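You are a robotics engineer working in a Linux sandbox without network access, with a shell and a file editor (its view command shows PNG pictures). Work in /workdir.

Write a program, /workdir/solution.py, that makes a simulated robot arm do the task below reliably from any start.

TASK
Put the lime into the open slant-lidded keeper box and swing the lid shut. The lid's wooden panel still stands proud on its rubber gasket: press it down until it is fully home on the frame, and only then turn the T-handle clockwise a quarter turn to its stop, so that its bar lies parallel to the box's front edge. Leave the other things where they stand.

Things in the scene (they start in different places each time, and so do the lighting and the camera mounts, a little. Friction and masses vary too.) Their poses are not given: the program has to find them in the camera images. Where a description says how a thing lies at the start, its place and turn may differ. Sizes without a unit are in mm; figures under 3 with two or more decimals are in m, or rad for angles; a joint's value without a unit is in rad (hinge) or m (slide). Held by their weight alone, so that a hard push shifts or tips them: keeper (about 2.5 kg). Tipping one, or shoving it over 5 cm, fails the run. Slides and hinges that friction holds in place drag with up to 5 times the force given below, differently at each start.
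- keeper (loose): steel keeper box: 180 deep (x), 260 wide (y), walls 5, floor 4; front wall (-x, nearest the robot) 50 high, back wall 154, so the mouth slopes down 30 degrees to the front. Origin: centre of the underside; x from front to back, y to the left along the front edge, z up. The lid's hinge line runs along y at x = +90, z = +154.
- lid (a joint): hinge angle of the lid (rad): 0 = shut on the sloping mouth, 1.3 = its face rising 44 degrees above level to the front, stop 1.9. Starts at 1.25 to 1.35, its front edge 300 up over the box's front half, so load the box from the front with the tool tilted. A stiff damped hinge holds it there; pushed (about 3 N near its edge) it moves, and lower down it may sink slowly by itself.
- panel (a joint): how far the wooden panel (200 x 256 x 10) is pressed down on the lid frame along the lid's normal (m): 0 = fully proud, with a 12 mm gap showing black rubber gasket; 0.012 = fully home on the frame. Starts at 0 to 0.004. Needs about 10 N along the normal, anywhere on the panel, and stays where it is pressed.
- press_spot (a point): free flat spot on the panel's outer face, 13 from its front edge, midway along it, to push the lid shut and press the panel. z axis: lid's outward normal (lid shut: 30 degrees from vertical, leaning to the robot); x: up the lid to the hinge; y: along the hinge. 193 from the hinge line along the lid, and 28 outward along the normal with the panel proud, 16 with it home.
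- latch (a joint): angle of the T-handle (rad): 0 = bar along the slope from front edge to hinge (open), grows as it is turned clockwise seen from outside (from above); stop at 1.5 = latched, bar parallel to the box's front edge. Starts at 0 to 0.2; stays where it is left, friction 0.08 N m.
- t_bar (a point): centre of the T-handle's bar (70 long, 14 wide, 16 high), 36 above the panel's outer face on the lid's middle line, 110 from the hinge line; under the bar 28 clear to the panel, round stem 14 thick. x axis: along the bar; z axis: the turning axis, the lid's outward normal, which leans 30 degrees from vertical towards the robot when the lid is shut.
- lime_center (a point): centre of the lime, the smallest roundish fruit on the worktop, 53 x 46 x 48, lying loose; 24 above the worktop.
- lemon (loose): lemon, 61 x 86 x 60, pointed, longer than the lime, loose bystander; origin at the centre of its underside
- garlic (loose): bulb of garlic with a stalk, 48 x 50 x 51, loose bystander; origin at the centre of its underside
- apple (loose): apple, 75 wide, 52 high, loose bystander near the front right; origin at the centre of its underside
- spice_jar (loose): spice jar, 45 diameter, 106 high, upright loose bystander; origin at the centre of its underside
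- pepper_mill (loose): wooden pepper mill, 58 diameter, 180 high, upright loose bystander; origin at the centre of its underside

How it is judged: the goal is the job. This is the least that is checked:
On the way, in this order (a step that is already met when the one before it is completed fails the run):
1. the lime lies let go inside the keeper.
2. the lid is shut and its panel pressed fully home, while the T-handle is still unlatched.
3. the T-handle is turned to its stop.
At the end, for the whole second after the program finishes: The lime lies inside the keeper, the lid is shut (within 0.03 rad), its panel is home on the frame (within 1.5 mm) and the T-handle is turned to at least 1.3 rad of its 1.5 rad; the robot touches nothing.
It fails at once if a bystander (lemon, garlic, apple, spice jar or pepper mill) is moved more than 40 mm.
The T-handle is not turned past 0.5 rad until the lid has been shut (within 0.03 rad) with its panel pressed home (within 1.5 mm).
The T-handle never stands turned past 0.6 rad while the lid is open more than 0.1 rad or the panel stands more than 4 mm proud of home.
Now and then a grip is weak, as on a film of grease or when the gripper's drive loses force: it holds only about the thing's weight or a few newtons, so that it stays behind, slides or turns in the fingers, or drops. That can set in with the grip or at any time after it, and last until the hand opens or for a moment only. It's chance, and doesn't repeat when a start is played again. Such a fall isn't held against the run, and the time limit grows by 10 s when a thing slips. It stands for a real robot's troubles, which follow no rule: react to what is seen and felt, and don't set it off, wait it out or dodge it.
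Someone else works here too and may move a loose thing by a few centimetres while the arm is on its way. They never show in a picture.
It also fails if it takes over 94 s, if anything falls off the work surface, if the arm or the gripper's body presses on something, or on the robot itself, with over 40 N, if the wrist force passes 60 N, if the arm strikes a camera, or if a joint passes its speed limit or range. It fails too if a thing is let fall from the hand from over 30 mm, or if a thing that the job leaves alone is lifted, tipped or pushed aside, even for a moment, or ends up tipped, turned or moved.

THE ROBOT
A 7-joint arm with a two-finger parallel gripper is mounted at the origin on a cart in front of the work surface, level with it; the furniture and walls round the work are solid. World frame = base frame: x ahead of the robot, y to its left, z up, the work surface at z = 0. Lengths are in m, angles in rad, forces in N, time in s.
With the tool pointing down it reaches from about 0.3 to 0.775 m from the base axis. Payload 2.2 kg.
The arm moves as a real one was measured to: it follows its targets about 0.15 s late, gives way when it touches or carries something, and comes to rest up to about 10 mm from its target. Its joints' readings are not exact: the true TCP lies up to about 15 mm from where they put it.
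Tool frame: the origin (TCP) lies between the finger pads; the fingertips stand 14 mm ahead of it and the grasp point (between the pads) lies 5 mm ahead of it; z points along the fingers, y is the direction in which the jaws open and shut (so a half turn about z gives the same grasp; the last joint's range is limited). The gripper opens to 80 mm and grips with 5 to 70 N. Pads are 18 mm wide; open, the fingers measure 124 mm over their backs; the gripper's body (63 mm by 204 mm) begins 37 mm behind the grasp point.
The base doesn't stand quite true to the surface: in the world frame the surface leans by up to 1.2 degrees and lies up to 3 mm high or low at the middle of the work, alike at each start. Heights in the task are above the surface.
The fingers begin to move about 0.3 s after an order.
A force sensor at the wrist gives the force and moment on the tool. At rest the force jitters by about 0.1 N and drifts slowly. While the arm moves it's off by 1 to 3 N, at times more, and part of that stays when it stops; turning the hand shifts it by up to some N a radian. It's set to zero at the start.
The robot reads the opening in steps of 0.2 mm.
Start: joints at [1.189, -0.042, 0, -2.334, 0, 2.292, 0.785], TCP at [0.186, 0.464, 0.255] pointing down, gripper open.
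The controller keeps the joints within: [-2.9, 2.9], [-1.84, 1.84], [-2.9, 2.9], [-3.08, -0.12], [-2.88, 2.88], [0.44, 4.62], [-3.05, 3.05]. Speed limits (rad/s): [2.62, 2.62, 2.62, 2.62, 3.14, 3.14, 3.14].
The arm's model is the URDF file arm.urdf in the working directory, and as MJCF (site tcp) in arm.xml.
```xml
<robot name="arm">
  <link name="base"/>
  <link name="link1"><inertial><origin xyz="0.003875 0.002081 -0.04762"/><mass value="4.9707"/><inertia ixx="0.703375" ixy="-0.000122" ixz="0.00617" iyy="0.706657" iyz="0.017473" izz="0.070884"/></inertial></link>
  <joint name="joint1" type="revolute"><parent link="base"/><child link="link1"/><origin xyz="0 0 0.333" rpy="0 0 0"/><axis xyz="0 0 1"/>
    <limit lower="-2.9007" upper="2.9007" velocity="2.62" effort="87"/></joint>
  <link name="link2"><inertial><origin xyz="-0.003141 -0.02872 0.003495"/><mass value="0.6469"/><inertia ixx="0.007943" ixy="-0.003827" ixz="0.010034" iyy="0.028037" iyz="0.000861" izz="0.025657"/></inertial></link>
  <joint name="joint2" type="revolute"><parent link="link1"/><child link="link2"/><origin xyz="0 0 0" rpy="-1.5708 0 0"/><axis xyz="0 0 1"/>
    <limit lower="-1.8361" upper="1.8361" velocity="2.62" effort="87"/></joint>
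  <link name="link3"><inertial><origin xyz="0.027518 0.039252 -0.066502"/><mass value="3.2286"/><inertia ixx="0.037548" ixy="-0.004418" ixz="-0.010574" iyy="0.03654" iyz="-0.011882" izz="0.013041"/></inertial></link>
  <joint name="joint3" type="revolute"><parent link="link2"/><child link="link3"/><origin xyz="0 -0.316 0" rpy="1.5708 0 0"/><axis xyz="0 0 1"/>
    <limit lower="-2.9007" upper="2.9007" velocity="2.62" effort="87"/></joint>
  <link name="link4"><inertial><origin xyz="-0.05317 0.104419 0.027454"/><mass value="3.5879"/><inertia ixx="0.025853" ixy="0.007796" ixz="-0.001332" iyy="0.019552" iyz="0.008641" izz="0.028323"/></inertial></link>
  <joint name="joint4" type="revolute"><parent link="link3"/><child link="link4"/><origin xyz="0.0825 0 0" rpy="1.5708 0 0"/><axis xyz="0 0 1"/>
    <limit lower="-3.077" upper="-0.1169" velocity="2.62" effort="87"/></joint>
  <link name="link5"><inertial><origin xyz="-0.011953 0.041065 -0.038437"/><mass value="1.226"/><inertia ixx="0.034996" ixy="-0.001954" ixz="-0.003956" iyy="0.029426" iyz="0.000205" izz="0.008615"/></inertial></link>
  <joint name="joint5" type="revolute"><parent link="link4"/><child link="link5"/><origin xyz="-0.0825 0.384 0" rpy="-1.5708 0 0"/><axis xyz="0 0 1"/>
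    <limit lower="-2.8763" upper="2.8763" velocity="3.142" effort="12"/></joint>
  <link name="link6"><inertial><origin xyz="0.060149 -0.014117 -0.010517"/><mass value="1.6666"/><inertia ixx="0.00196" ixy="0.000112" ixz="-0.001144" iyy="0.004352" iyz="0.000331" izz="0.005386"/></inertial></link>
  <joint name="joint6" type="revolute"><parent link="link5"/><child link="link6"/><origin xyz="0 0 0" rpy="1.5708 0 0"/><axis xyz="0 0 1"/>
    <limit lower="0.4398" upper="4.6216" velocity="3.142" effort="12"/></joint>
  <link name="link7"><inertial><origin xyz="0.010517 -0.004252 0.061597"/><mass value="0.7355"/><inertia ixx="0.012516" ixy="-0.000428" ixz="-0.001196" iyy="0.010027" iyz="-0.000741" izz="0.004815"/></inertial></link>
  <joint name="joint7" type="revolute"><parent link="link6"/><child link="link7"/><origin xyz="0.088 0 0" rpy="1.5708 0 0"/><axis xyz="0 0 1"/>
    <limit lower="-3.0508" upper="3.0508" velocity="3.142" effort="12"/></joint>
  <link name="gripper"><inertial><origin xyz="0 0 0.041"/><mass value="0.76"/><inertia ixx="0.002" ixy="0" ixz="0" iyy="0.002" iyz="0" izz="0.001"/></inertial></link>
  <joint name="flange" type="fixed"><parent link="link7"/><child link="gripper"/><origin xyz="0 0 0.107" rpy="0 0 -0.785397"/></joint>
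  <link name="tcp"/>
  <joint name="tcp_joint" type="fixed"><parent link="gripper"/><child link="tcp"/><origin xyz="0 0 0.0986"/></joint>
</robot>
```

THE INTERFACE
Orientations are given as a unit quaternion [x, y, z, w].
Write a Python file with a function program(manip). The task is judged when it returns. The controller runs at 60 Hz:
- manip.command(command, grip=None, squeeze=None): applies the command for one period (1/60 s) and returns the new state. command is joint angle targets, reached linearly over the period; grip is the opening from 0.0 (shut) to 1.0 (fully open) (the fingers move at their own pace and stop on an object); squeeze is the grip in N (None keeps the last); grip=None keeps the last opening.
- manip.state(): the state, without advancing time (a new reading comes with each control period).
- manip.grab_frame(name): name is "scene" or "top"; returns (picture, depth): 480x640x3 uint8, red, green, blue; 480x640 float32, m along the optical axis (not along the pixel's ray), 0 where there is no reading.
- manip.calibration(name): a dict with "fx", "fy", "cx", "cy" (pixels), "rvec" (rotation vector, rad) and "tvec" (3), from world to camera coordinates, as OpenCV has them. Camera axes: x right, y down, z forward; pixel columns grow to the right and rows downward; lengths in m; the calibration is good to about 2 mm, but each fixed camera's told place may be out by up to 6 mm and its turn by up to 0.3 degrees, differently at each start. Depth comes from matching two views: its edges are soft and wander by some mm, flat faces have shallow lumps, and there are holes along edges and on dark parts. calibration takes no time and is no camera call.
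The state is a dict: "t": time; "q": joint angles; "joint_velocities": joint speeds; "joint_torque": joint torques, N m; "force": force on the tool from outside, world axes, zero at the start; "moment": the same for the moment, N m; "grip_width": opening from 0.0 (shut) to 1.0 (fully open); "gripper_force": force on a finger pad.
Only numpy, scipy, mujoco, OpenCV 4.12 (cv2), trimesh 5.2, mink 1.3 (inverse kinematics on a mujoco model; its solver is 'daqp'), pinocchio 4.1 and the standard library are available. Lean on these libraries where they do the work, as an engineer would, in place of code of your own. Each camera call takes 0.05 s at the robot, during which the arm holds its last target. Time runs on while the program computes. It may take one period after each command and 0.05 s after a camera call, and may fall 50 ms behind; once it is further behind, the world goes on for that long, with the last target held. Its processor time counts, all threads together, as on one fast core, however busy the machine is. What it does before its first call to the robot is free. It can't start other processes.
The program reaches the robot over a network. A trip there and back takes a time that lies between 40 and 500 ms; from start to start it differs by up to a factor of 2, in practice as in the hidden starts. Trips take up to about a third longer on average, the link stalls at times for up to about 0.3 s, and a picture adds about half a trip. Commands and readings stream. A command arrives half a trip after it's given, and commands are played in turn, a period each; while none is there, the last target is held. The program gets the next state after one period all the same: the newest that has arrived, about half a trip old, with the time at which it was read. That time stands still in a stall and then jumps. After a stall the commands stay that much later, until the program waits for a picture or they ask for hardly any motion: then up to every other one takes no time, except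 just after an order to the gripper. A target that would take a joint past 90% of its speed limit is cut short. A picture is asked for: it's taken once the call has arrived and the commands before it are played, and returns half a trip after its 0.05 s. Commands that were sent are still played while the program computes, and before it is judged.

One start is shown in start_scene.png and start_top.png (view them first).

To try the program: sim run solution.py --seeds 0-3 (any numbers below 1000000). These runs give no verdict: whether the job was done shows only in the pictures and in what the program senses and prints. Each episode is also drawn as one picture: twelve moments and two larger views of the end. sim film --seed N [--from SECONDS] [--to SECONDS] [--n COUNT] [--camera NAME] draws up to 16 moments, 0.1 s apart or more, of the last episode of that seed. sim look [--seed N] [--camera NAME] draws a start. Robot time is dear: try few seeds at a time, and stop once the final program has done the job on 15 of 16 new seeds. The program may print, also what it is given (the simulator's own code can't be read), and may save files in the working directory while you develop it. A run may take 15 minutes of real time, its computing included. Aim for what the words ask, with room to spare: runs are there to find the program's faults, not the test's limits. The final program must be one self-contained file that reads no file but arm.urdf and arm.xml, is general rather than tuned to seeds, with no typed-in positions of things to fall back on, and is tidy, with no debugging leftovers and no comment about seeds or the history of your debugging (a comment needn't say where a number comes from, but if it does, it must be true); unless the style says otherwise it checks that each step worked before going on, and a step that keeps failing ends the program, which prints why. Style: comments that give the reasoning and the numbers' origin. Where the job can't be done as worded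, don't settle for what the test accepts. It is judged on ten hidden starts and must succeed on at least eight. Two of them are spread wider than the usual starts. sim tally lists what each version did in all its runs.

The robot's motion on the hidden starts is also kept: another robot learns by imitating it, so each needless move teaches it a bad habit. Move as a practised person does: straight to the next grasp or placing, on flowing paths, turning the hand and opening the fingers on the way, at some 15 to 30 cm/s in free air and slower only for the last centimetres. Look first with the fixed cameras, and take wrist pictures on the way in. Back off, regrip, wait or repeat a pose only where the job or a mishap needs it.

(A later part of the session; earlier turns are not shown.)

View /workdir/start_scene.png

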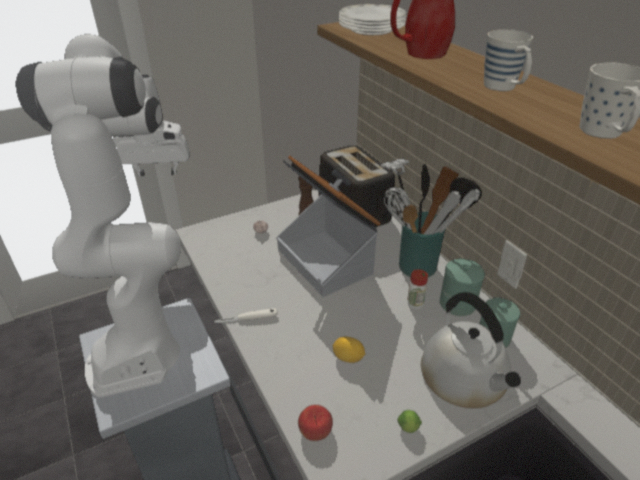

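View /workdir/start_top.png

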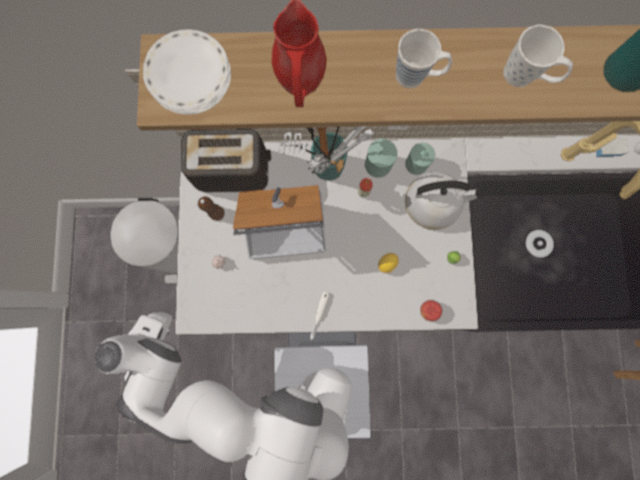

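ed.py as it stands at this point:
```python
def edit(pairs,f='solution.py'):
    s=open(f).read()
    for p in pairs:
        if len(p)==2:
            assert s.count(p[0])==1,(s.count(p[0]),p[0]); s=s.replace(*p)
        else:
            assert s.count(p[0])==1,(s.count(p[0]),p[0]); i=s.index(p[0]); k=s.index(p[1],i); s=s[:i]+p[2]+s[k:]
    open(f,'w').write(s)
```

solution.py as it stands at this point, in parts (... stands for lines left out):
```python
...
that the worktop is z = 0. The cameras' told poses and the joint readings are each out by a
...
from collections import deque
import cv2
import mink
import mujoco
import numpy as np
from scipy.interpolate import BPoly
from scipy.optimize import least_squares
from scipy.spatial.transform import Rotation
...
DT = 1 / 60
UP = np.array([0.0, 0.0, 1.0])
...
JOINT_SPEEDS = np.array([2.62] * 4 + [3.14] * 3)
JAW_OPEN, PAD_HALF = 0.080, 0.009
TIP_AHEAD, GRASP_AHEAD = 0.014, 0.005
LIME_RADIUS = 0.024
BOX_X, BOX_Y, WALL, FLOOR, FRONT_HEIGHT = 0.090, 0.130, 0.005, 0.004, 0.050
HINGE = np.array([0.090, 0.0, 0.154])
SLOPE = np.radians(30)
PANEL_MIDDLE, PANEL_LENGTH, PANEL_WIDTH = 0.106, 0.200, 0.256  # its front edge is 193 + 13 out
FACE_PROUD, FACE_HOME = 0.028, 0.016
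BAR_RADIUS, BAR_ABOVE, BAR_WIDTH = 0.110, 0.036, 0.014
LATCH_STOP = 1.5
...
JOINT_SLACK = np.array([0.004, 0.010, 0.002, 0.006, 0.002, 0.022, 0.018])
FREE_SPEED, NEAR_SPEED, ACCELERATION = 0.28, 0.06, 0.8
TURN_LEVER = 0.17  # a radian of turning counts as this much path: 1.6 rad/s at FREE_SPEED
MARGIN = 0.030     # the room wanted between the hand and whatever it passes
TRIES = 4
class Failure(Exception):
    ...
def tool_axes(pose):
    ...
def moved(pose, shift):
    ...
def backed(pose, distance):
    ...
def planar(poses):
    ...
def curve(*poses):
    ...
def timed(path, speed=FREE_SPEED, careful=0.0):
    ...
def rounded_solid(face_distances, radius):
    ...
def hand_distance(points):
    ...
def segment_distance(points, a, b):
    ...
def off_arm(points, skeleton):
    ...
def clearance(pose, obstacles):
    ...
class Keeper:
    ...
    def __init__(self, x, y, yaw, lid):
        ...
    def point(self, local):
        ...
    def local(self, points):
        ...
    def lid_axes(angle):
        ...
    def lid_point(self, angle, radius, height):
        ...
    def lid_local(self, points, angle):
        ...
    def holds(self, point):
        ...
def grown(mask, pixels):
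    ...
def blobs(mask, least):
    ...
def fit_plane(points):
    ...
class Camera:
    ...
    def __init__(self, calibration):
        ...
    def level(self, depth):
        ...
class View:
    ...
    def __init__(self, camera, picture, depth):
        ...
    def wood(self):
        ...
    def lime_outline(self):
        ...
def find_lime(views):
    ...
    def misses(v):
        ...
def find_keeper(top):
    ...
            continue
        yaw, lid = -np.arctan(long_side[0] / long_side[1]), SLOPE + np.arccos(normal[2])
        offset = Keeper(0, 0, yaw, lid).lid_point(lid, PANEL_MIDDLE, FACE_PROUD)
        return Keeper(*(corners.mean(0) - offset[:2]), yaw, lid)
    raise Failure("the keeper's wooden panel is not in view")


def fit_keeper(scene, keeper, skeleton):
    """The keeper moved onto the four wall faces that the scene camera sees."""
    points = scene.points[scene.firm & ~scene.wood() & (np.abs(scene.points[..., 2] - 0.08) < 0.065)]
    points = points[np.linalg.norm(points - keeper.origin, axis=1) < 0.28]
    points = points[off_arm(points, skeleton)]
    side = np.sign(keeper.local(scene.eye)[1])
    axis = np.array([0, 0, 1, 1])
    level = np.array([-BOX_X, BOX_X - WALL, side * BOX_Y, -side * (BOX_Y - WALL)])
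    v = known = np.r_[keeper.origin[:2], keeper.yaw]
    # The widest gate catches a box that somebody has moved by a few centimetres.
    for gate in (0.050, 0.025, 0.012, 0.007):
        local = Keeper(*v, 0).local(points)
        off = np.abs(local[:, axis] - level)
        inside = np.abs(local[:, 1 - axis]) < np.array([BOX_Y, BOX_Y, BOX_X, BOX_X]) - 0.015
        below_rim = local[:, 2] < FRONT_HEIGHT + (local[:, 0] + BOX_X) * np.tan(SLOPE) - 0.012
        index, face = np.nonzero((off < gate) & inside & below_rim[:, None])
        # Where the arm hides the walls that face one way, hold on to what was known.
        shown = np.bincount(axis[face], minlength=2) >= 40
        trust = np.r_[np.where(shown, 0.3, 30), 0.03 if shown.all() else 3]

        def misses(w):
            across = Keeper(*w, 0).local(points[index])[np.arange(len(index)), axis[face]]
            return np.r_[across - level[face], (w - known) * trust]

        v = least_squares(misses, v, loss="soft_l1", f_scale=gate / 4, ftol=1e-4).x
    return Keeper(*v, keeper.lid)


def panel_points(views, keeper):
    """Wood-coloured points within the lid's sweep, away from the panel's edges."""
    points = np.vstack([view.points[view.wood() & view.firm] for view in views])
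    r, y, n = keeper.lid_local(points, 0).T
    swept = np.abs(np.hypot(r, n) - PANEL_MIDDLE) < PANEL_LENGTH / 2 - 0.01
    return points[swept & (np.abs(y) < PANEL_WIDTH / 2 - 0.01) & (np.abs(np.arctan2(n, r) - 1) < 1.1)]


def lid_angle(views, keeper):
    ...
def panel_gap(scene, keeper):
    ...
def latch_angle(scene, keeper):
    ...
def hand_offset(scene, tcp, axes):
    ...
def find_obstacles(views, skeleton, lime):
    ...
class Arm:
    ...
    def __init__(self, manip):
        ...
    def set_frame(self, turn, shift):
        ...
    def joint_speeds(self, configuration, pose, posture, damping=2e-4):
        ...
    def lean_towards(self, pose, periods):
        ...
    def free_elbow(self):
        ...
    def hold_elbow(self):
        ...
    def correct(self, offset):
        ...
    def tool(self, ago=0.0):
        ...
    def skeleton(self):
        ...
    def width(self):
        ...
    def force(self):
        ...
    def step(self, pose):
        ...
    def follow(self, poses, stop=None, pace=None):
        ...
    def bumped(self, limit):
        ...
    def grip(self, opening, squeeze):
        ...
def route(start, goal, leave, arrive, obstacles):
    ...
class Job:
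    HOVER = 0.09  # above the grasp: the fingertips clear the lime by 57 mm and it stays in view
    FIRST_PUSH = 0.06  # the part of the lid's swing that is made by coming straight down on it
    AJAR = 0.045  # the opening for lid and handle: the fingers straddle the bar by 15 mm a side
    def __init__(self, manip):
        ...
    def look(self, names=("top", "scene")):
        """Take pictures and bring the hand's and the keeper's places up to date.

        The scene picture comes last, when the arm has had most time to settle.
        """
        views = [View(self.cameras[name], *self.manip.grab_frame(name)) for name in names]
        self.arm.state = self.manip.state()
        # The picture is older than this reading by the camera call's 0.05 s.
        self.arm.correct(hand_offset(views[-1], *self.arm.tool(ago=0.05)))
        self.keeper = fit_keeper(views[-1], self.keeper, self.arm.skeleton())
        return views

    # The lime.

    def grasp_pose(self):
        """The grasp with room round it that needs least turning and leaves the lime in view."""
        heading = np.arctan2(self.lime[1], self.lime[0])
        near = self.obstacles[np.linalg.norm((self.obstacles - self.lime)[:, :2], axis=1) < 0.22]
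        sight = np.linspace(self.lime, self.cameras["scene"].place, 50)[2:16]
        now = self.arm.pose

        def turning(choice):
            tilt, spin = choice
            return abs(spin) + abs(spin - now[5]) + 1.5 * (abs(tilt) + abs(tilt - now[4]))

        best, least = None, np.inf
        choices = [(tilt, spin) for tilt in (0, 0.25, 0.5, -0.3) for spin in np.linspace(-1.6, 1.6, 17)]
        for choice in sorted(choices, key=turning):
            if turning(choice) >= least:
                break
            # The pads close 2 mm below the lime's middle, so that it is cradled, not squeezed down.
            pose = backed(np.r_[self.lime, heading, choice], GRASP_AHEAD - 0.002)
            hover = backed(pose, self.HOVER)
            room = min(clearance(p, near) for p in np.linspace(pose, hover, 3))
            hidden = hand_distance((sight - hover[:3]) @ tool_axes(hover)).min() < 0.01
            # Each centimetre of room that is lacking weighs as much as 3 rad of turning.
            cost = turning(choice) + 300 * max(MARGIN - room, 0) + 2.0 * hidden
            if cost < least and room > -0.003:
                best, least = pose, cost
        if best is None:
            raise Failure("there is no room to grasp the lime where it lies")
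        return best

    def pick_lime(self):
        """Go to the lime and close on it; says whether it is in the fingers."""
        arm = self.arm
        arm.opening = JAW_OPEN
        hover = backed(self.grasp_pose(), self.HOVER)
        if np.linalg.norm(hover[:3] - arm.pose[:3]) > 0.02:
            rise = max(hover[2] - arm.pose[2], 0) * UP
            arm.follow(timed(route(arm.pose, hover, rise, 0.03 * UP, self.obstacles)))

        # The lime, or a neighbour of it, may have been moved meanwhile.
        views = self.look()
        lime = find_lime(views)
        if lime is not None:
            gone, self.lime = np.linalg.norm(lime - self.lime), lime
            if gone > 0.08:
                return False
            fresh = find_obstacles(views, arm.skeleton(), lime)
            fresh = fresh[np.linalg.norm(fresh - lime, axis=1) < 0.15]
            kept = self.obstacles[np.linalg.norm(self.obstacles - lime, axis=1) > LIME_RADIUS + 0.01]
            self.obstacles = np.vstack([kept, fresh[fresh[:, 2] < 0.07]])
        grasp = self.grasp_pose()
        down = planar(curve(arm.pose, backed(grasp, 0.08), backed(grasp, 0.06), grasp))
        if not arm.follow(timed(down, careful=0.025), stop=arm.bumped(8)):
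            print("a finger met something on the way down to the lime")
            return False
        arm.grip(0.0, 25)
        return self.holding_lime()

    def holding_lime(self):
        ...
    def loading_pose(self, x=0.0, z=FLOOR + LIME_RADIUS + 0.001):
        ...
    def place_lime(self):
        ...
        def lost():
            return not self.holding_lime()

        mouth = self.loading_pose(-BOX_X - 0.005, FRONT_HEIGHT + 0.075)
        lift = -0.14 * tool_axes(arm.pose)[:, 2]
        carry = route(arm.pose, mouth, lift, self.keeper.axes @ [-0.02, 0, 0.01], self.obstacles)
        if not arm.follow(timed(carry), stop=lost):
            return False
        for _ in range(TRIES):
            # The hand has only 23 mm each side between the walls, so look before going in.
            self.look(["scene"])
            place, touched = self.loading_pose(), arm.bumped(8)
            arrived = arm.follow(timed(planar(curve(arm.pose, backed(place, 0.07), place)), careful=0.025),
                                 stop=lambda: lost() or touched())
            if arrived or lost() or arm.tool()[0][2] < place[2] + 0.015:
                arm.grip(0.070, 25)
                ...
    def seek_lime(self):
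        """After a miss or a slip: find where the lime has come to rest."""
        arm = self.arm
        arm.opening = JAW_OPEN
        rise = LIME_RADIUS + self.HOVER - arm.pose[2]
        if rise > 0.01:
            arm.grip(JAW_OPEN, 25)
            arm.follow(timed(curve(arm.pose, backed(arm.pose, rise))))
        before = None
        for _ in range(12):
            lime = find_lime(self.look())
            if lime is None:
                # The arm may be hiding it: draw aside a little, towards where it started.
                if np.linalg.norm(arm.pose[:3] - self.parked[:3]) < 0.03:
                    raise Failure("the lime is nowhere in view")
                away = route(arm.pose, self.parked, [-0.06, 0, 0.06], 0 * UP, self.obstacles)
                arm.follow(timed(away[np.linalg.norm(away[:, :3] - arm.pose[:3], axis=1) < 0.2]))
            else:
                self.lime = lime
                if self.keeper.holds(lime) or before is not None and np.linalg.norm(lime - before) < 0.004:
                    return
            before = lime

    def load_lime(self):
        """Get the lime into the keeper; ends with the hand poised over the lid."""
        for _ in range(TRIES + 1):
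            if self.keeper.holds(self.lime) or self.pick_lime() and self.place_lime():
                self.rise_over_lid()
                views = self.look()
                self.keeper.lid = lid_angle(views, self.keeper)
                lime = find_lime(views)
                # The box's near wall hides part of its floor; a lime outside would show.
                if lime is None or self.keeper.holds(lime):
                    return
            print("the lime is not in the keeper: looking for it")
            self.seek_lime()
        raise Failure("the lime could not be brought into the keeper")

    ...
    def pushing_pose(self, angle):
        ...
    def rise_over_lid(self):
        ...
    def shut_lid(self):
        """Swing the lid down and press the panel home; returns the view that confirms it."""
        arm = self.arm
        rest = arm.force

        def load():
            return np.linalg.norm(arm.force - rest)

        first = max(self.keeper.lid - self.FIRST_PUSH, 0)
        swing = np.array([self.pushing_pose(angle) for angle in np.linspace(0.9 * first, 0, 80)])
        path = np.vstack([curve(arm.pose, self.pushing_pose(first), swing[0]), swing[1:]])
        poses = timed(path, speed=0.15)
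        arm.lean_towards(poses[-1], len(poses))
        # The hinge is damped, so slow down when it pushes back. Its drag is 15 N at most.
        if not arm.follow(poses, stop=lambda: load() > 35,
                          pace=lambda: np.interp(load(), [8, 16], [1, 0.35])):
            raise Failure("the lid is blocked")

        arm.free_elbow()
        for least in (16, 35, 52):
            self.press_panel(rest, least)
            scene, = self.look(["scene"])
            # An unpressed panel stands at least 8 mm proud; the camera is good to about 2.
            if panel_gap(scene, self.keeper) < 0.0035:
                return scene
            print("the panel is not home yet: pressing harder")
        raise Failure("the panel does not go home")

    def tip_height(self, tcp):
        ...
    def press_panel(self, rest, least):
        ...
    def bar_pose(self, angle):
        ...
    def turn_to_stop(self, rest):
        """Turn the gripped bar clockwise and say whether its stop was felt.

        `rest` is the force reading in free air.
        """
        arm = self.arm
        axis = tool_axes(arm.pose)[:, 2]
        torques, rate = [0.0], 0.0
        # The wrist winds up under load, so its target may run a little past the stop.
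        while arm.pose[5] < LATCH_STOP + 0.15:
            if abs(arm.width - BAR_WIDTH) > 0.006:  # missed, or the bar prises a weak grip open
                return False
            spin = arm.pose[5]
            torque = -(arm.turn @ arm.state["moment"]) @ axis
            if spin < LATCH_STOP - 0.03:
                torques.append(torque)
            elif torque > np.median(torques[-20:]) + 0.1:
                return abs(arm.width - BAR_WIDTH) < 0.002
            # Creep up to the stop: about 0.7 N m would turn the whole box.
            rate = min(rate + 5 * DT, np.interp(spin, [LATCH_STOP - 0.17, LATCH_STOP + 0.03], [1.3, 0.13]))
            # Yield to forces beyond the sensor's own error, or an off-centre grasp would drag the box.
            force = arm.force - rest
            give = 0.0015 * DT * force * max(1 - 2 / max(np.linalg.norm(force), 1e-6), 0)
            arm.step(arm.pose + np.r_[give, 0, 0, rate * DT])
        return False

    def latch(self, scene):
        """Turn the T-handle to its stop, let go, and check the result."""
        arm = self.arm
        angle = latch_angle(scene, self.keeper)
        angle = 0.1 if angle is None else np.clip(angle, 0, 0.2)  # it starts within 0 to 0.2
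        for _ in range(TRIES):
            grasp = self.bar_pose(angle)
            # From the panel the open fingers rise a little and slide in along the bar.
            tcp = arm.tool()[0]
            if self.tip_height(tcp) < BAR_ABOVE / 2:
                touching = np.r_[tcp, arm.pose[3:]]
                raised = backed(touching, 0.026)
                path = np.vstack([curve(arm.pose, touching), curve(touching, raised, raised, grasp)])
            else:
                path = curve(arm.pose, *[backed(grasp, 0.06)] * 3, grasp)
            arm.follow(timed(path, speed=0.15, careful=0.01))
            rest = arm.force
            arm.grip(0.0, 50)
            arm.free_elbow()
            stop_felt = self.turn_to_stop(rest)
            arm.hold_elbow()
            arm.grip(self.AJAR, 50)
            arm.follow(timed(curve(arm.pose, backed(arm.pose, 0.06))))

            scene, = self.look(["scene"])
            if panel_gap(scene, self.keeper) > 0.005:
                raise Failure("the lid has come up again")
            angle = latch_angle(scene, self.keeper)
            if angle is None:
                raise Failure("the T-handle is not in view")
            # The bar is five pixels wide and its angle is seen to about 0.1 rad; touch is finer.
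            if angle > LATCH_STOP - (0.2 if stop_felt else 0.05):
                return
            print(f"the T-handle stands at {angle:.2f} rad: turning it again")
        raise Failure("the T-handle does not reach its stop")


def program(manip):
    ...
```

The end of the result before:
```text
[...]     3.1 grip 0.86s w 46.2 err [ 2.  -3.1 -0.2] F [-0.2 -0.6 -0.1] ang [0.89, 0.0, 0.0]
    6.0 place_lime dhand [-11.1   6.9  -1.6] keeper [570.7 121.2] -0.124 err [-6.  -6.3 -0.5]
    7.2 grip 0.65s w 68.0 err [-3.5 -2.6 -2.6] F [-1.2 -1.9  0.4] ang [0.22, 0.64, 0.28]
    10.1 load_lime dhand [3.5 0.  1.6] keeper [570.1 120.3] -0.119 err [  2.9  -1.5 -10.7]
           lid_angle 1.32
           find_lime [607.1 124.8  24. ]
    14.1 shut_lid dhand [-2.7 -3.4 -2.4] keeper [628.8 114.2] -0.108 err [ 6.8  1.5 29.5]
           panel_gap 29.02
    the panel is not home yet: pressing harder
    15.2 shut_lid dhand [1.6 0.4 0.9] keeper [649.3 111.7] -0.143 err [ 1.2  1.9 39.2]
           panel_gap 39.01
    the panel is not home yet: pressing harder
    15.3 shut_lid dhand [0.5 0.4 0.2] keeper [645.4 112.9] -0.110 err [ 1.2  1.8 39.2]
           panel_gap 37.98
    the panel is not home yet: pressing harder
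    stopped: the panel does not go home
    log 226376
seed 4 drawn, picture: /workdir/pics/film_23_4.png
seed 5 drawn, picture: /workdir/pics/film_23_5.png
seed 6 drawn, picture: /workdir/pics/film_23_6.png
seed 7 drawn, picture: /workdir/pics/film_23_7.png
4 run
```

```bash
cd /workdir; python - <<'E'
from ed import edit
edit([
('def fit_keeper(','def panel_points','''def fit_keeper(scene, keeper, skeleton):
    """The keeper moved onto the wall faces that the scene camera sees."""
    points = scene.points[scene.firm & ~scene.wood() & (np.abs(scene.points[..., 2] - 0.08) < 0.065)]
    points = points[np.linalg.norm(points - keeper.origin, axis=1) < 0.28]
    points = points[off_arm(points, skeleton)]
    # The faces: outside the front wall and the near side, inside the back wall and the far side.
    side = np.sign(keeper.local(scene.eye)[1])
    axis = np.array([0, 1, 0, 1])
    level = np.array([-BOX_X, side * BOX_Y, BOX_X - WALL, -side * (BOX_Y - WALL)])
    gates = (0.050, 0.025, 0.012, 0.007)  # the widest catches a box that somebody has moved
    if keeper.lid < 0.5:  # the inner faces are covered, and lid points must not pass for them
        axis, level, gates = axis[:2], level[:2], gates[1:]
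    v = known = np.r_[keeper.origin[:2], keeper.yaw]
    for gate in gates:
        local = Keeper(*v, 0).local(points)
        off = np.abs(local[:, axis] - level)
        inside = np.abs(local[:, 1 - axis]) < np.where(axis, BOX_X, BOX_Y) - max(gate, 0.015)
        below_rim = local[:, 2] < FRONT_HEIGHT + (local[:, 0] + BOX_X) * np.tan(SLOPE) - 0.012
        index, face = np.nonzero((off < gate) & inside & below_rim[:, None])
        # Where the arm hides the walls that face one way, hold on to what was known.
        shown = np.bincount(axis[face], minlength=2)
        trust = np.r_[np.where(shown >= 40, 0.3, 30), 0.03 if shown.min() >= 250 else 3]

        def misses(w):
            across = Keeper(*w, 0).local(points[index])[np.arange(len(index)), axis[face]]
            return np.r_[across - level[face], (w - known) * trust]

        v = least_squares(misses, v, loss="soft_l1", f_scale=gate / 4, ftol=1e-4).x
    return Keeper(*v, keeper.lid)


'''),
('''        arm.free_elbow()
        for least''','''        self.keeper.lid = 0.0
        arm.free_elbow()
        for least'''),
])
E
cat > an2.py <<'E'
import pickle,glob,numpy as np,solution as S
np.set_printoptions(precision=1,suppress=True,linewidth=200,sign=' ',floatmode='fixed')
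class M:
    def state(s): return s.s
for f in sorted(glob.glob('data/r_*')):
    D=pickle.load(open(f,'rb'));c=S.Camera(D['cal']['scene']);c.axes,c.place=D['cams']['scene']
    t=S.Camera(D['cal']['top']);t.axes,t.place=D['cams']['top'];K=S.find_keeper(S.View(t,*D['frames'][0][1]))
    out=[]
    for i,(n,fr,st) in enumerate([x for x in D['frames'] if x[0]=='scene']):
        m=M();m.s=st;a=S.Arm(m);a.set_frame(D['turn'],D['log'][-1][4]);v=S.View(c,*fr);sk=a.skeleton()
        if i==0: K=S.fit_keeper(v,K,sk)
        lid=1.3 if i<4 else 0;E=[]
        for d in [(0,0,0)]+([(.035*np.cos(k),.035*np.sin(k),.08*(-1)**k) for k in range(7)] if lid else [(.004,.01,0),(-.004,-.01,0)]):
            k=S.fit_keeper(v,S.Keeper(K.origin[0]+d[0],K.origin[1]+d[1],K.yaw+d[2],lid),sk);E.append([np.linalg.norm(k.origin-K.origin)*1e3,abs(k.yaw-K.yaw)*100])
        out.append(f'{np.array(E[0])}{np.max(E,0)}')
    print(f[7:13],*out,sep=' | ')
E
OMP_NUM_THREADS=1 python an2.py
```

```text
129269 | [ 0.0  0.0][ 0.1  0.5] | [ 1.6  0.0][ 35.0   8.1] | [ 0.9  0.0][ 1.0  0.5] | [ 1.1  0.7][ 1.1  0.7] | [ 0.6  0.7][ 4.2  0.9] | [ 3.2  3.9][ 5.7  3.9]
226376 | [ 0.0  0.0][ 0.0  0.0] | [ 1.1  0.4][ 1.1  0.4] | [ 1.2  0.6][ 1.2  0.6] | [ 1.5  0.1][ 1.5  0.1] | [ 1.0  0.0][ 4.3  0.0] | [ 0.2  0.0][ 4.0  0.1] | [ 0.0  0.1][ 4.0  0.1]
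232689 | [ 0.0  0.0][ 0.0  0.0] | [ 0.8  0.1][ 0.8  0.1] | [ 0.5  0.3][ 0.5  0.3] | [ 0.4  0.6][ 0.4  0.7] | [ 1.1  1.1][ 4.2  1.3] | [ 2.7  4.5][ 5.1  4.6]
33898. | [ 0.0  0.0][ 0.0  0.0] | [ 0.4  1.2][ 35.6   8.0] | [ 1.4  1.2][ 1.4  1.2] | [ 0.9  1.0][ 0.9  1.0] | [ 0.4  1.1][ 4.1  1.3] | [ 0.9  0.1][ 4.3  0.1]
36142. | [ 0.0  0.0][ 0.0  0.0] | [ 1.0  0.4][ 1.1  0.4] | [ 0.5  0.5][ 0.5  0.5] | [ 0.4  0.1][ 0.4  0.1] | [ 1.0  0.0][ 4.2  0.0] | [ 0.2  2.6][ 4.1  2.6]
37468. | [ 0.0  0.0][ 0.0  0.0] | [ 0.4  0.5][ 0.4  0.5] | [ 1.6  1.2][ 1.6  1.2] | [ 1.2  1.0][ 1.2  1.0] | [ 0.4  0.2][ 4.0  0.6] | [ 1.5  0.3][ 1.5  0.4]
8061.p | [ 0.0  0.0][ 0.0  0.0] | [ 0.4  0.0][ 6.1  7.9] | [ 0.6  0.1][ 0.6  0.1] | [ 0.9  0.8][ 0.9  0.8] | [ 0.7  0.0][ 0.7  0.0] | [ 1.2  1.1][ 1.2  1.1]
83100. | [ 0.0  0.0][ 0.1  0.6] | [ 1.1  0.1][ 31.9   6.4] | [ 0.8  0.8][ 0.9  1.7] | [ 0.7  0.0][ 0.7  0.6] | [ 0.3  0.3][ 4.1  0.3] | [ 6.3  3.4][ 8.2  3.4]
```

```bash
cd /workdir; cat solution.py tail.txt > dev.py; sim run dev.py --seeds 12-15 | grep -v "grip 0\|drawn"
python - <<'E'
s=open('dev.py').read()
s=s.replace("        st=s.m.command(q,g,sq);","""        n=sum(l[0]=='place_lime' for l in s.log); k=(15,70,125)[int(abs(s.m.calibration('top')['tvec'][0])*1e7)%3]
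        if n>k and not hasattr(s,'t0'): s.t0=len(s.log); print('FORCED DROP',k)
        if hasattr(s,'t0') and len(s.log)<s.t0+16: g=0.85
        if 20<sum(l[0]=='turn_to_stop' for l in s.log) and not hasattr(s,'ok'):
            sq=5
            if g>0: s.ok=1
        st=s.m.command(q,g,sq);""").replace("int(abs(s.m.calibration('top')['tvec'][0])*1e7)%3]","s.h%3]").replace("s.job=None","s.job=None; s.h=int(abs(m.calibration('top')['tvec'][0])*1e7)")
open('drop.py','w').write(s)
E
sim run drop.py --seeds 2,4,6 | grep -v "drawn"
```

```text
seed 12: ran (23.69 s, 0.31 s of it while the program computed)
  peaks (forces smoothed over 0.04 s; joint_speed as a share of its limit): {'wrist_N': 29.83, 'joint_speed': 0.5}
  printed:
    start keeper [552.2 120.8] -0.106 lid 1.28 lime [ 359.8 -325.5]
    4.5 pick_lime dhand [2.9 6.6 7. ] keeper [552.6 120.8] -0.109 err [-0.8 -1.7 -2.9]
           find_lime [ 359.8 -325.4   24. ]
    9.3 place_lime dhand [-11.7  -6.6  -0.8] keeper [554.8 120.4] -0.105 err [-6.6  2.3  1.7]
    13.5 load_lime dhand [ 3.3  6.  -3.4] keeper [551. 121.] -0.105 err [ 1.6 -0.1 -6. ]
           lid_angle 1.28
           find_lime [584.3 130.6  24. ]
    17.1 shut_lid dhand [-1.8 -5.2  0.1] keeper [551.  120.9] -0.079 err [ 6.7  0.9 22.3]
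           panel_gap -2.05
           latch_angle 0.17
    22.3 latch dhand [ 2.6  2.2 -5.4] keeper [551.  118.8] -0.093 err [ 11.   -2.7 -15.3]
           panel_gap -1.32
           latch_angle 1.45
    done: the lime is in the keeper, the panel is home and the T-handle is latched
    log 207560
seed 13: ran (24.02 s, 0.3 s of it while the program computed)
  peaks (forces smoothed over 0.04 s; joint_speed as a share of its limit): {'wrist_N': 30.0, 'joint_speed': 0.48}; upsets: ['lime was moved 32 mm at 2.8 s']
  printed:
    start keeper [583.1 114. ] -0.090 lid 1.31 lime [ 441.7 -210.2]
    4.0 pick_lime dhand [-0.5  6.9  3. ] keeper [583.1 112.6] -0.090 err [-0.5 -1.8 -3.5]
           find_lime [ 424.5 -236.7   24. ]
    8.5 place_lime dhand [-10.4  -7.   -3. ] keeper [583.9 113.3] -0.085 err [-7.4  4.1  1.4]
    12.7 load_lime dhand [ 3.1  5.6 -1.3] keeper [583.  114.4] -0.078 err [  2.8  -0.7 -10.3]
           lid_angle 1.31
           find_lime [560.8 110.   24. ]
    16.6 shut_lid dhand [-1.6 -3.1 -0.2] keeper [583.  113.5] -0.079 err [ 5.9  0.1 27.4]
           panel_gap -1.27
           latch_angle 0.23
    22.6 latch dhand [ 2.5  2.4 -7.4] keeper [583.  112.4] -0.122 err [  9.7  -1.1 -10.9]
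           panel_gap -2.75
           latch_angle 1.5
    done: the lime is in the keeper, the panel is home and the T-handle is latched
    log 167709
seed 14: ran (24.29 s, 0.37 s of it while the program computed)
  peaks (forces smoothed over 0.04 s; joint_speed as a share of its limit): {'wrist_N': 27.8, 'joint_speed': 0.48}
  printed:
    start keeper [580.1  60.3] 0.143 lid 1.35 lime [ 363.  -436.8]
    4.6 pick_lime dhand [9.1 8.3 1.9] keeper [580.2  62.5] 0.138 err [-2.5 -1.4 -4.2]
           find_lime [ 362.4 -438.2   24. ]
    9.3 place_lime dhand [-13.2  -6.   -0.1] keeper [580.   60.3] 0.156 err [-5.8  4.   2.2]
    13.4 load_lime dhand [7.6 4.4 1.7] keeper [580.6  60.7] 0.142 err [  2.    1.3 -12.1]
           lid_angle 1.35
           find_lime [561.5  36.7  24. ]
    17.2 shut_lid dhand [-4.8 -1.4 -1.9] keeper [580.8  59.9] 0.148 err [ 5.6  1.8 28.8]
           panel_gap -0.27
           latch_angle 0.18
    22.9 latch dhand [ 2.1 -0.4 -6.9] keeper [581.1  59.5] 0.144 err [ 7.6  1.8 -7.7]
           panel_gap 0.06
           latch_angle 1.52
    done: the lime is in the keeper, the panel is home and the T-handle is latched
    log 151128
seed 15: ran (24.34 s, 0.19 s of it while the program computed)
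  peaks (forces smoothed over 0.04 s; joint_speed as a share of its limit): {'wrist_N': 29.1, 'joint_speed': 0.49}
  printed:
    start keeper [578.6 108.6] -0.178 lid 1.29 lime [ 468.5 -393.4]
    4.7 pick_lime dhand [ 2.4  6.2 -1.3] keeper [578.6 108.1] -0.178 err [-4.8  1.3 -8.5]
           find_lime [ 469.1 -392.5   24. ]
    5.7 grip 1.13s w 42.8 err [-1.9 -0.3 -0.3] F [ 0.6 -1.4  0.7] ang [-0.7, 0.0, -0.4]
    9.9 place_lime dhand [-8.1 -8.9  2.3] keeper [578.3 108.9] -0.172 err [-6.5  2.8  2.3]
    14.2 load_lime dhand [ 1.2  5.6 -3. ] keeper [578.7 108.5] -0.172 err [ 2.9 -1.6 -8.9]
           lid_angle 1.26
           find_lime [562.6 107.3  24. ]
    17.6 shut_lid dhand [-1.6 -3.6 -0.5] keeper [578.7 108.6] -0.167 err [ 5.6  0.6 22. ]
           panel_gap -0.15
           latch_angle -0.02
    22.9 latch dhand [ 3.3  3.8 -5.3] keeper [578.7 109.6] -0.188 err [ 11.3  -2.7 -13.4]
           panel_gap -1.03
           latch_angle 1.49
    done: the lime is in the keeper, the panel is home and the T-handle is latched
    log 105834
4 run
seed 2: ran (34.28 s, 0.47 s of it while the program computed)
  peaks (forces smoothed over 0.04 s; joint_speed as a share of its limit): {'wrist_N': 27.69, 'joint_speed': 0.55}; upsets: ['lime was moved 19 mm at 3.6 s']
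  printed:
    start keeper [552.6  55. ] -0.162 lid 1.33 lime [ 428.4 -310.4]
    4.3 pick_lime dhand [1.6 7.2 0.1] keeper [552.6  54.5] -0.162 err [-1.3 -1.8 -4.4]
           find_lime [ 445.1 -320.    24. ]
    5.3 grip 1.02s w 42.8 err [-1.4 -0.3 -0.3] F [-2.1  0.1  0.8] ang [-0.62, 0.0, 0.4]
    FORCED DROP 125
    8.7 place_lime dhand [-9.9 -5.7  1.4] keeper [551.9  54.6] -0.161 err [-6.4  4.   2.2]
    9.2 grip 0.01s w 67.6 err [-34.7   6.6  32.7] F [-0.9  0.4 -1.4] ang [0.12, 0.63, 0.23]
    11.3 load_lime dhand [-0.7  3.6 -2. ] keeper [552.2  54.4] -0.161 err [ 2.9 -0.9 -9.8]
           lid_angle 1.3
           find_lime [362.5  48.8  24. ]
    the lime is not in the keeper: looking for it
    11.5 seek_lime dhand [4.5 0.7 0.1] keeper [551.6  54.7] -0.160 err [ 4.7 -0.8 -6.2]
           find_lime [362.4  48.6  24. ]
    11.8 seek_lime dhand [-0.2 -0.6 -0.1] keeper [551.5  54.5] -0.161 err [ 4.7 -0.8 -6.2]
           find_lime [362.4  48.5  24. ]
    13.7 pick_lime dhand [ 4.6 -1.2  3.9] keeper [551.5  54. ] -0.144 err [-5.8 -2.3 -6.4]
           find_lime [361.6  45.9  24. ]
    14.7 grip 0.80s w 49.2 err [0.5 0.6 0.8] F [-1.4 -0.3  0.9] ang [0.13, 0.0, 0.0]
    17.2 place_lime dhand [-7.4 -0.1 -2. ] keeper [553.7  54.4] -0.152 err [-5.1  0.3 -2. ]
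    18.4 grip 0.77s w 69.9 err [-2.5 -0.8 -0.9] F [-1.5 -0.5 -0.2] ang [0.11, 0.63, 0.21]
    21.4 load_lime dhand [-0.1  1.5 -1.9] keeper [552.1  54.2] -0.152 err [ 3.3 -0.5 -8.9]
           lid_angle 1.31
           find_lime [552.8  46.6  24. ]
    24.9 shut_lid dhand [ 2.1 -2.5 -0.2] keeper [552.1  54.7] -0.174 err [ 5.9  0.1 23.3]
           panel_gap -0.55
           latch_angle 0.05
    26.0 grip 0.92s w 13.7 err [ 0.9  1.6 -0.8] F [-1.7  2.   0.2] ang [-0.17, 0.52, 0.05]
    27.6 grip 0.66s w 42.3 err [ 1.4 -1.  -1.9] F [-2.1 -0.2 -0.4] ang [-0.17, 0.52, 0.84]
    29.1 latch dhand [ 5.3  1.6 -2.1] keeper [552.1  53.6] -0.164 err [ 11.2  -5.2 -16.5]
           panel_gap -0.3
           latch_angle 0.03
    the T-handle stands at 0.03 rad: turning it again
    30.6 grip 0.75s w 21.2 err [ 0.7  3.1 -0.5] F [ 0.5  0.4 -1.9] ang [-0.16, 0.52, 0.03]
    31.3 grip 0.68s w 42.3 err [ 0.9  2.1 -0.3] F [-1.7 -0.5 -0.1] ang [-0.16, 0.52, 0.03]
    32.8 latch dhand [-2.6  0.4 -0.1] keeper [552.1  51.5] -0.151 err [  7.5  -5.1 -13.2]
           panel_gap -0.06
           latch_angle None
    stopped: the T-handle is not in view
    log 129269
seed 4: ran (31.43 s, 0.34 s of it while the program computed)
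  peaks (forces smoothed over 0.04 s; joint_speed as a share of its limit): {'wrist_N': 26.76, 'joint_speed': 0.47}
  printed:
    start keeper [575.8  68.4] -0.170 lid 1.31 lime [ 454.9 -176.2]
    3.7 pick_lime dhand [ 1.3 10.4  3.9] keeper [575.9  68.2] -0.159 err [-1.  -2.8 -3.4]
           find_lime [ 453.7 -177.5   24. ]
    4.7 grip 1.03s w 43.2 err [-0.4 -0.4  0.3] F [0.3 3.  1. ] ang [-0.37, 0.0, -0.2]
    FORCED DROP 70
    the lime is not in the keeper: looking for it
    7.8 seek_lime dhand [-4.9 -4.4 -1.7] keeper [576.4  68.1] -0.158 err [-2.   1.9 -1.1]
           find_lime [455.2 116.3  24. ]
    8.0 seek_lime dhand [ 0.9 -1.2 -2. ] keeper [577.4  68.6] -0.158 err [-1.6  1.3 -1.2]
           find_lime [440.5 127.8  24. ]
    8.2 seek_lime dhand [ 0.3 -0.2 -0.2] keeper [576.3  68.7] -0.158 err [-1.6  1.3 -1.2]
           find_lime [436.3 116.6  24. ]
    8.5 seek_lime dhand [ 0.3 -0.4 -0.4] keeper [577.1  68.2] -0.164 err [-1.6  1.3 -1.2]
           find_lime [436.6 116.4  24. ]
    9.9 pick_lime dhand [-1.2  1.1  4.7] keeper [577.4  68.7] -0.164 err [-4.9  1.2 -2.7]
           find_lime [436.4 115.7  24. ]
    10.8 grip 0.83s w 46.9 err [-0.8  2.4  0.3] F [0.2 3.2 0.4] ang [0.26, 0.0, 0.4]
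    13.2 place_lime dhand [ 0.2  0.1 -2.2] keeper [576.9  68.2] -0.161 err [-9.5 -1.6  0.5]
    14.4 grip 0.60s w 67.1 err [-2.7 -1.4 -1.2] F [ 0.1  2.4 -1. ] ang [0.13, 0.63, 0.24]
    17.2 load_lime dhand [-3.6  3.6 -1.5] keeper [577.8  68.4] -0.162 err [  1.8  -1.  -11.8]
           lid_angle 1.32
           find_lime [580.1  70.4  24. ]
    20.6 shut_lid dhand [ 3.6 -4.9 -1.5] keeper [577.8  68.4] -0.145 err [ 6.9 -0.2 22.5]
           panel_gap -2.32
           latch_angle 0.29
    21.8 grip 0.80s w 13.7 err [ 1.8  2.5 -0.7] F [ 0.2  5.5 -0.2] ang [-0.14, 0.52, 0.2]
    23.3 grip 0.65s w 42.6 err [ 1.5  0.  -1.8] F [1.8 3.5 0. ] ang [-0.14, 0.52, 0.97]
    24.6 latch dhand [ 5.   1.4 -4.7] keeper [577.8  67.4] -0.155 err [ 10.3  -2.1 -12.5]
           panel_gap -1.42
           latch_angle 0.34
    the T-handle stands at 0.34 rad: turning it again
    26.0 grip 0.84s w 16.6 err [ 1.2  2.1 -0.4] F [ 1.3  4.9 -1.8] ang [-0.16, 0.52, 0.34]
    28.6 grip 0.76s w 42.1 err [-0.4  0.8 -1.9] F [2.7 2.8 0.2] ang [-0.16, 0.52, 1.59]
    30.0 latch dhand [-0.9  0.9 -0.3] keeper [577.8  67. ] -0.171 err [ 11.   -2.2 -12.9]
           panel_gap -1.37
           latch_angle 1.44
    done: the lime is in the keeper, the panel is home and the T-handle is latched
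    log 33898
seed 6: ran (9.32 s, 0.23 s of it while the program computed)
  peaks (forces smoothed over 0.04 s; joint_speed as a share of its limit): {'wrist_N': 2.9, 'joint_speed': 0.33}
  printed:
    start keeper [567.7  55.5] -0.041 lid 1.34 lime [ 537.6 -296.1]
    4.3 pick_lime dhand [1.9 9.6 3.6] keeper [566.   56.5] -0.060 err [-3.9 -1.8 -2.9]
           find_lime [ 536.9 -296.    24. ]
    5.4 grip 0.86s w 42.1 err [-3.4 -0.2 -0.2] F [ 1.  -3.1  1.7] ang [-0.5, 0.5, 0.0]
    FORCED DROP 15
    the lime is not in the keeper: looking for it
    7.5 seek_lime dhand [ 0.6 -3.5 -2.1] keeper [567.4  55.3] -0.051 err [3.9 6.5 0.5]
           find_lime [ 425.9 -227.8   24. ]
    7.7 seek_lime dhand [-0.9  2.5  0.3] keeper [566.9  54.5] -0.039 err [2.5 2.8 0.9]
           find_lime [ 411.  -224.7   24. ]
    7.9 seek_lime dhand [ 0.1 -0.4  0.1] keeper [567.7  54.6] -0.046 err [2.5 2.8 0.9]
           find_lime [ 411.1 -224.8   24. ]
    stopped: there is no room to grasp the lime where it lies
    log 232689
3 run
```

```bash
cd /workdir; python - <<'E'
from ed import edit
edit([
("        # The picture is older than this reading by the camera call's 0.05 s.\n","        # The arm is still settling, and the picture is about 0.09 s older than this reading.\n"),
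('ago=0.05','ago=0.09'),
('    def grasp_pose(self):','''    def note_lime(self, lime, views):
        """Take up a new place of the lime, and of the low things that lie round it."""
        fresh = find_obstacles(views, self.arm.skeleton(), lime)
        fresh = fresh[(np.linalg.norm(fresh - lime, axis=1) < 0.15) & (fresh[:, 2] < 0.07)]
        kept = self.obstacles[np.linalg.norm((self.obstacles - lime) * [1, 1, 0.7], axis=1) > 0.036]
        self.lime, self.obstacles = lime, np.vstack([kept, fresh])

    def grasp_pose(self):'''),
('            gone, self.lime =','        grasp = self.grasp_pose()\n        down','''            out_of_line = np.linalg.norm(lime - self.lime) > 0.08
            self.note_lime(lime, views)
            if out_of_line:
                return False
'''),
('''            if arrived or lost() or arm.tool()[0][2] < place[2] + 0.015:
''','''            short = np.linalg.norm(arm.tool()[0] - place[:3])
            if lost() and short > 0.07:  # it fell near the front wall, on either side of it
                return False
            if arrived or lost() or short < 0.02:
'''),
('            lime = find_lime(self.look())\n','            views = self.look()\n            lime = find_lime(views)\n'),
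('''            else:
                self.lime = lime
                if self.keeper.holds(lime) or before is not None and np.linalg.norm(lime - before) < 0.004:
                    return
            before = lime
''','''            elif before is not None and np.linalg.norm(lime - before) < 0.004:
                self.note_lime(lime, views)
                return
            before = lime
        raise Failure("the lime does not come to rest")
'''),
('for _ in range(12):','for _ in range(40):'),
('torques, rate = [0.0], 0.0','torques, rate, narrowest = [0.0], 0.0, arm.width'),
('            if abs(arm.width - BAR_WIDTH) > 0.006:  # missed, or the bar prises a weak grip open\n','''            narrowest = min(narrowest, arm.width)
            if not BAR_WIDTH / 2 < arm.width < narrowest + 0.006:  # missed, or a weak grip is prised open
'''),
('''            arm.follow(timed(curve(arm.pose, backed(arm.pose, 0.06))))
''','''            # A hand that has not turned all the way would hide the bar, so it also draws back.
            clear = backed(arm.pose, 0.06)
            back = 0.07 if arm.pose[5] < LATCH_STOP - 0.1 else 0.0
            down_slope = self.keeper.axes @ self.keeper.lid_axes(0)[:, 0]
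            arm.follow(timed(curve(arm.pose, clear, clear, moved(clear, back * down_slope))))
'''),
])
E
cat > mk.py <<'E'
import sys
s=open('solution.py').read()+open('tail.txt').read();open('dev.py','w').write(s)
s=s.replace("        st=s.m.command(q,g,sq);","""        n=sum(l[0]=='place_lime' for l in s.log); k=%s[s.h%%3]
        if n>k and not hasattr(s,'t0'): s.t0=len(s.log); print('FORCED DROP',k)
        if hasattr(s,'t0') and len(s.log)<s.t0+16: g=0.85
        if 20<sum(l[0]=='turn_to_stop' for l in s.log) and not hasattr(s,'ok'):
            sq=5
            if g>0: s.ok=1
        st=s.m.command(q,g,sq);"""%sys.argv[1]).replace("s.job=None","s.job=None; s.h=int(abs(m.calibration('top')['tvec'][0])*1e7)")
open('drop.py','w').write(s)
E
python mk.py "(15,70,125)"; sim run drop.py --seeds 2,6,7 | grep -v "drawn\|dhand"; sim run dev.py --seeds 16-21 | grep -v "grip [01]\|drawn\|dhand\|lid_angle"
```

```text
seed 2: ran (39.98 s, 0.64 s of it while the program computed)
  peaks (forces smoothed over 0.04 s; joint_speed as a share of its limit): {'wrist_N': 31.3, 'joint_speed': 0.58}; upsets: ['lime was moved 19 mm at 3.6 s']
  printed:
    start keeper [552.6  55. ] -0.162 lid 1.33 lime [ 428.4 -310.4]
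           find_lime [ 445.1 -320.1   24. ]
    5.5 grip 1.02s w 42.8 err [-1.4 -0.1 -0.1] F [-2.   0.2  0.6] ang [-0.62, 0.0, 0.4]
    FORCED DROP 125
    the lime is not in the keeper: looking for it
    9.3 grip 0.78s w 78.1 err [-0.5 -1.  -4. ] F [-1.4 -0.8 -0.5] ang [0.12, 0.63, 0.23]
           find_lime [202.5 124.2  24. ]
           find_lime [202.4 124.3  24. ]
           find_lime [202.5 122.9  24. ]
    14.1 grip 0.92s w 39.8 err [-5.3 -0.7 -0.2] F [-2.3 -1.8  8.9] ang [0.55, -0.3, 0.0]
    the lime is not in the keeper: looking for it
    15.5 grip 0.16s w 0.5 err [  1.5   5.1 -12.6] F [2.6 1.7 1.2] ang [0.51, -0.26, -0.01]
           find_lime [262.8 137.4  24. ]
           find_lime [262.7 137.8  24. ]
           find_lime [262.5 136.5  24. ]
    18.6 grip 0.87s w 43.5 err [-5.4 -1.  -1.3] F [-1.3  0.2  3. ] ang [0.48, -0.3, 0.0]
    22.4 grip 0.66s w 67.4 err [-2.5 -1.5 -1. ] F [-1.4 -0.5  0. ] ang [0.11, 0.63, 0.21]
           lid_angle 1.31
           find_lime [577.3  48.   24. ]
           panel_gap -0.32
           latch_angle 0.07
    30.1 grip 0.85s w 13.4 err [ 0.9  1.2 -1. ] F [-1.7  1.3  0.8] ang [-0.17, 0.52, 0.07]
    31.7 grip 0.73s w 42.8 err [ 0.7 -1.  -1.8] F [-2.3 -0.1 -0.6] ang [-0.17, 0.52, 0.9]
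           panel_gap 0.18
           latch_angle 0.57
    the T-handle stands at 0.57 rad: turning it again
    34.6 grip 0.90s w 13.7 err [1.9 2.3 1.7] F [-3.3  0.   2.9] ang [-0.18, 0.52, 0.57]
    37.0 grip 0.76s w 44.2 err [1.3 1.3 0.1] F [-1.7  0.6 -0.3] ang [-0.18, 0.52, 1.58]
           panel_gap 0.57
           latch_angle 1.57
    done: the lime is in the keeper, the panel is home and the T-handle is latched
    log 129269
seed 6: ran (29.61 s, 0.65 s of it while the program computed)
  peaks (forces smoothed over 0.04 s; joint_speed as a share of its limit): {'wrist_N': 27.86, 'joint_speed': 0.5}
  printed:
    start keeper [567.7  55.5] -0.041 lid 1.34 lime [ 537.6 -296.1]
           find_lime [ 537.  -296.1   24. ]
    5.4 grip 0.86s w 42.1 err [-3.6 -0.3 -0.4] F [ 1.  -3.5  1.6] ang [-0.5, 0.5, 0.0]
    FORCED DROP 15
    the lime is not in the keeper: looking for it
           find_lime [ 439.4 -272.6   24. ]
           find_lime [ 413.1 -271.6   24. ]
           find_lime [ 409.6 -271.2   24. ]
           find_lime [ 409.7 -271.5   24. ]
    10.9 grip 0.92s w 48.2 err [ 0.6  0.3 -0. ] F [ 0.8 -0.3  0.3] ang [-0.59, 0.0, -1.4]
    15.5 grip 0.83s w 67.4 err [-2.8  1.7 -0.9] F [ 1.4 -2.6  1.6] ang [0.1, 0.62, 0.13]
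           lid_angle 1.31
           find_lime [570.2  56.8  24. ]
           panel_gap -1.91
           latch_angle 0.1
    23.5 grip 0.79s w 13.7 err [0.7 2.2 0.5] F [ 1.4 -0.4  2.1] ang [-0.05, 0.52, 0.1]
    26.7 grip 0.78s w 43.0 err [ 1.9  0.2 -4. ] F [-0.9 -4.7  0. ] ang [-0.05, 0.52, 1.65]
           panel_gap -1.82
           latch_angle 1.53
    done: the lime is in the keeper, the panel is home and the T-handle is latched
    log 232689
seed 7: ran (21.17 s, 0.44 s of it while the program computed)
  peaks (forces smoothed over 0.04 s; joint_speed as a share of its limit): {'wrist_N': 35.23, 'joint_speed': 0.49}
  printed:
    start keeper [569.7 121.7] -0.118 lid 1.32 lime [366.2 454.1]
           find_lime [364.9 448.2  24. ]
    3.1 grip 0.84s w 45.5 err [ 0.9 -2.1 -0.2] F [-0.  -0.3 -0. ] ang [0.89, 0.0, 0.0]
    FORCED DROP 125
    7.0 grip 0.82s w 67.8 err [-1.5 -3.1 -3.7] F [-1.1 -1.8  0.6] ang [0.23, 0.63, 0.27]
           lid_angle 1.28
           find_lime None
           panel_gap -1.42
           latch_angle 0.02
    15.1 grip 0.81s w 13.7 err [ 1.1  1.9 -2. ] F [-0.7  0.1  0.7] ang [-0.12, 0.52, 0.02]
    18.3 grip 0.70s w 42.1 err [ 2.9 -1.7 -3.4] F [-2.8 -1.9 -0.8] ang [-0.12, 0.52, 1.65]
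           panel_gap -0.84
           latch_angle 1.61
    done: the lime is in the keeper, the panel is home and the T-handle is latched
    log 226376
3 run
seed 16: ran (22.65 s, 0.42 s of it while the program computed)
  peaks (forces smoothed over 0.04 s; joint_speed as a share of its limit): {'wrist_N': 27.54, 'joint_speed': 0.49}; upsets: ['lime was moved 20 mm at 2.9 s']
  printed:
    start keeper [573.5  67.6] -0.072 lid 1.35 lime [ 452.2 -210.1]
           find_lime [ 472.8 -212.8   24. ]
           find_lime [539.5  71.7  24. ]
           panel_gap -2.36
           latch_angle 0.23
           panel_gap -2.01
           latch_angle 1.47
    done: the lime is in the keeper, the panel is home and the T-handle is latched
    log 2517
seed 17: ran (20.36 s, 0.55 s of it while the program computed)
  peaks (forces smoothed over 0.04 s; joint_speed as a share of its limit): {'wrist_N': 22.4, 'joint_speed': 0.49}
  printed:
    start keeper [579.2  33.4] -0.057 lid 1.27 lime [447.  378.9]
           find_lime [446.3 376.5  24. ]
           find_lime [612.4  30.6  24. ]
           panel_gap -2.18
           latch_angle 0.1
           panel_gap -2.33
           latch_angle 1.38
    done: the lime is in the keeper, the panel is home and the T-handle is latched
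    log 107886
seed 18: ran (20.42 s, 0.51 s of it while the program computed)
  peaks (forces smoothed over 0.04 s; joint_speed as a share of its limit): {'wrist_N': 28.18, 'joint_speed': 0.53}; upsets: ['lime was moved 35 mm at 1.4 s']
  printed:
    start keeper [566.   96.7] -0.166 lid 1.32 lime [370.6 251. ]
           find_lime [400.7 265.6  24. ]
           find_lime [558.3  87.6  24. ]
           panel_gap -1.28
           latch_angle 0.14
           panel_gap -2.7
           latch_angle 1.53
    done: the lime is in the keeper, the panel is home and the T-handle is latched
    log 181451
seed 19: ran (23.44 s, 0.31 s of it while the program computed)
  peaks (forces smoothed over 0.04 s; joint_speed as a share of its limit): {'wrist_N': 39.64, 'joint_speed': 0.5}
  printed:
    start keeper [553.9 123.2] -0.183 lid 1.34 lime [ 403.6 -226.3]
           find_lime [ 403.7 -226.2   24. ]
           find_lime [565.2 139.3  24. ]
           panel_gap 0.31
           latch_angle 0.1
           panel_gap 0.12
           latch_angle 1.73
    done: the lime is in the keeper, the panel is home and the T-handle is latched
    log 77603
seed 20: ran (23.78 s, 0.31 s of it while the program computed)
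  peaks (forces smoothed over 0.04 s; joint_speed as a share of its limit): {'wrist_N': 24.4, 'joint_speed': 0.51}; upsets: ['lime was moved 26 mm at 3.5 s']
  printed:
    start keeper [557.3  64.3] 0.017 lid 1.31 lime [ 388.8 -363.4]
           find_lime [ 367.5 -347.6   24. ]
           find_lime [584.  72.  24.]
           panel_gap -1.15
           latch_angle 0.11
           panel_gap -2.0
           latch_angle 1.4
    done: the lime is in the keeper, the panel is home and the T-handle is latched
    log 185959
seed 21: ran (20.74 s, 0.42 s of it while the program computed)
  peaks (forces smoothed over 0.04 s; joint_speed as a share of its limit): {'wrist_N': 28.88, 'joint_speed': 0.49}
  printed:
    start keeper [577.6  83.8] -0.166 lid 1.29 lime [342.  278.8]
           find_lime [341.8 279.1  24. ]
           find_lime [549.6  76.6  24. ]
           panel_gap -1.2
           latch_angle 0.21
           panel_gap -1.04
           latch_angle 1.42
    done: the lime is in the keeper, the panel is home and the T-handle is latched
    log 232260
6 run
```

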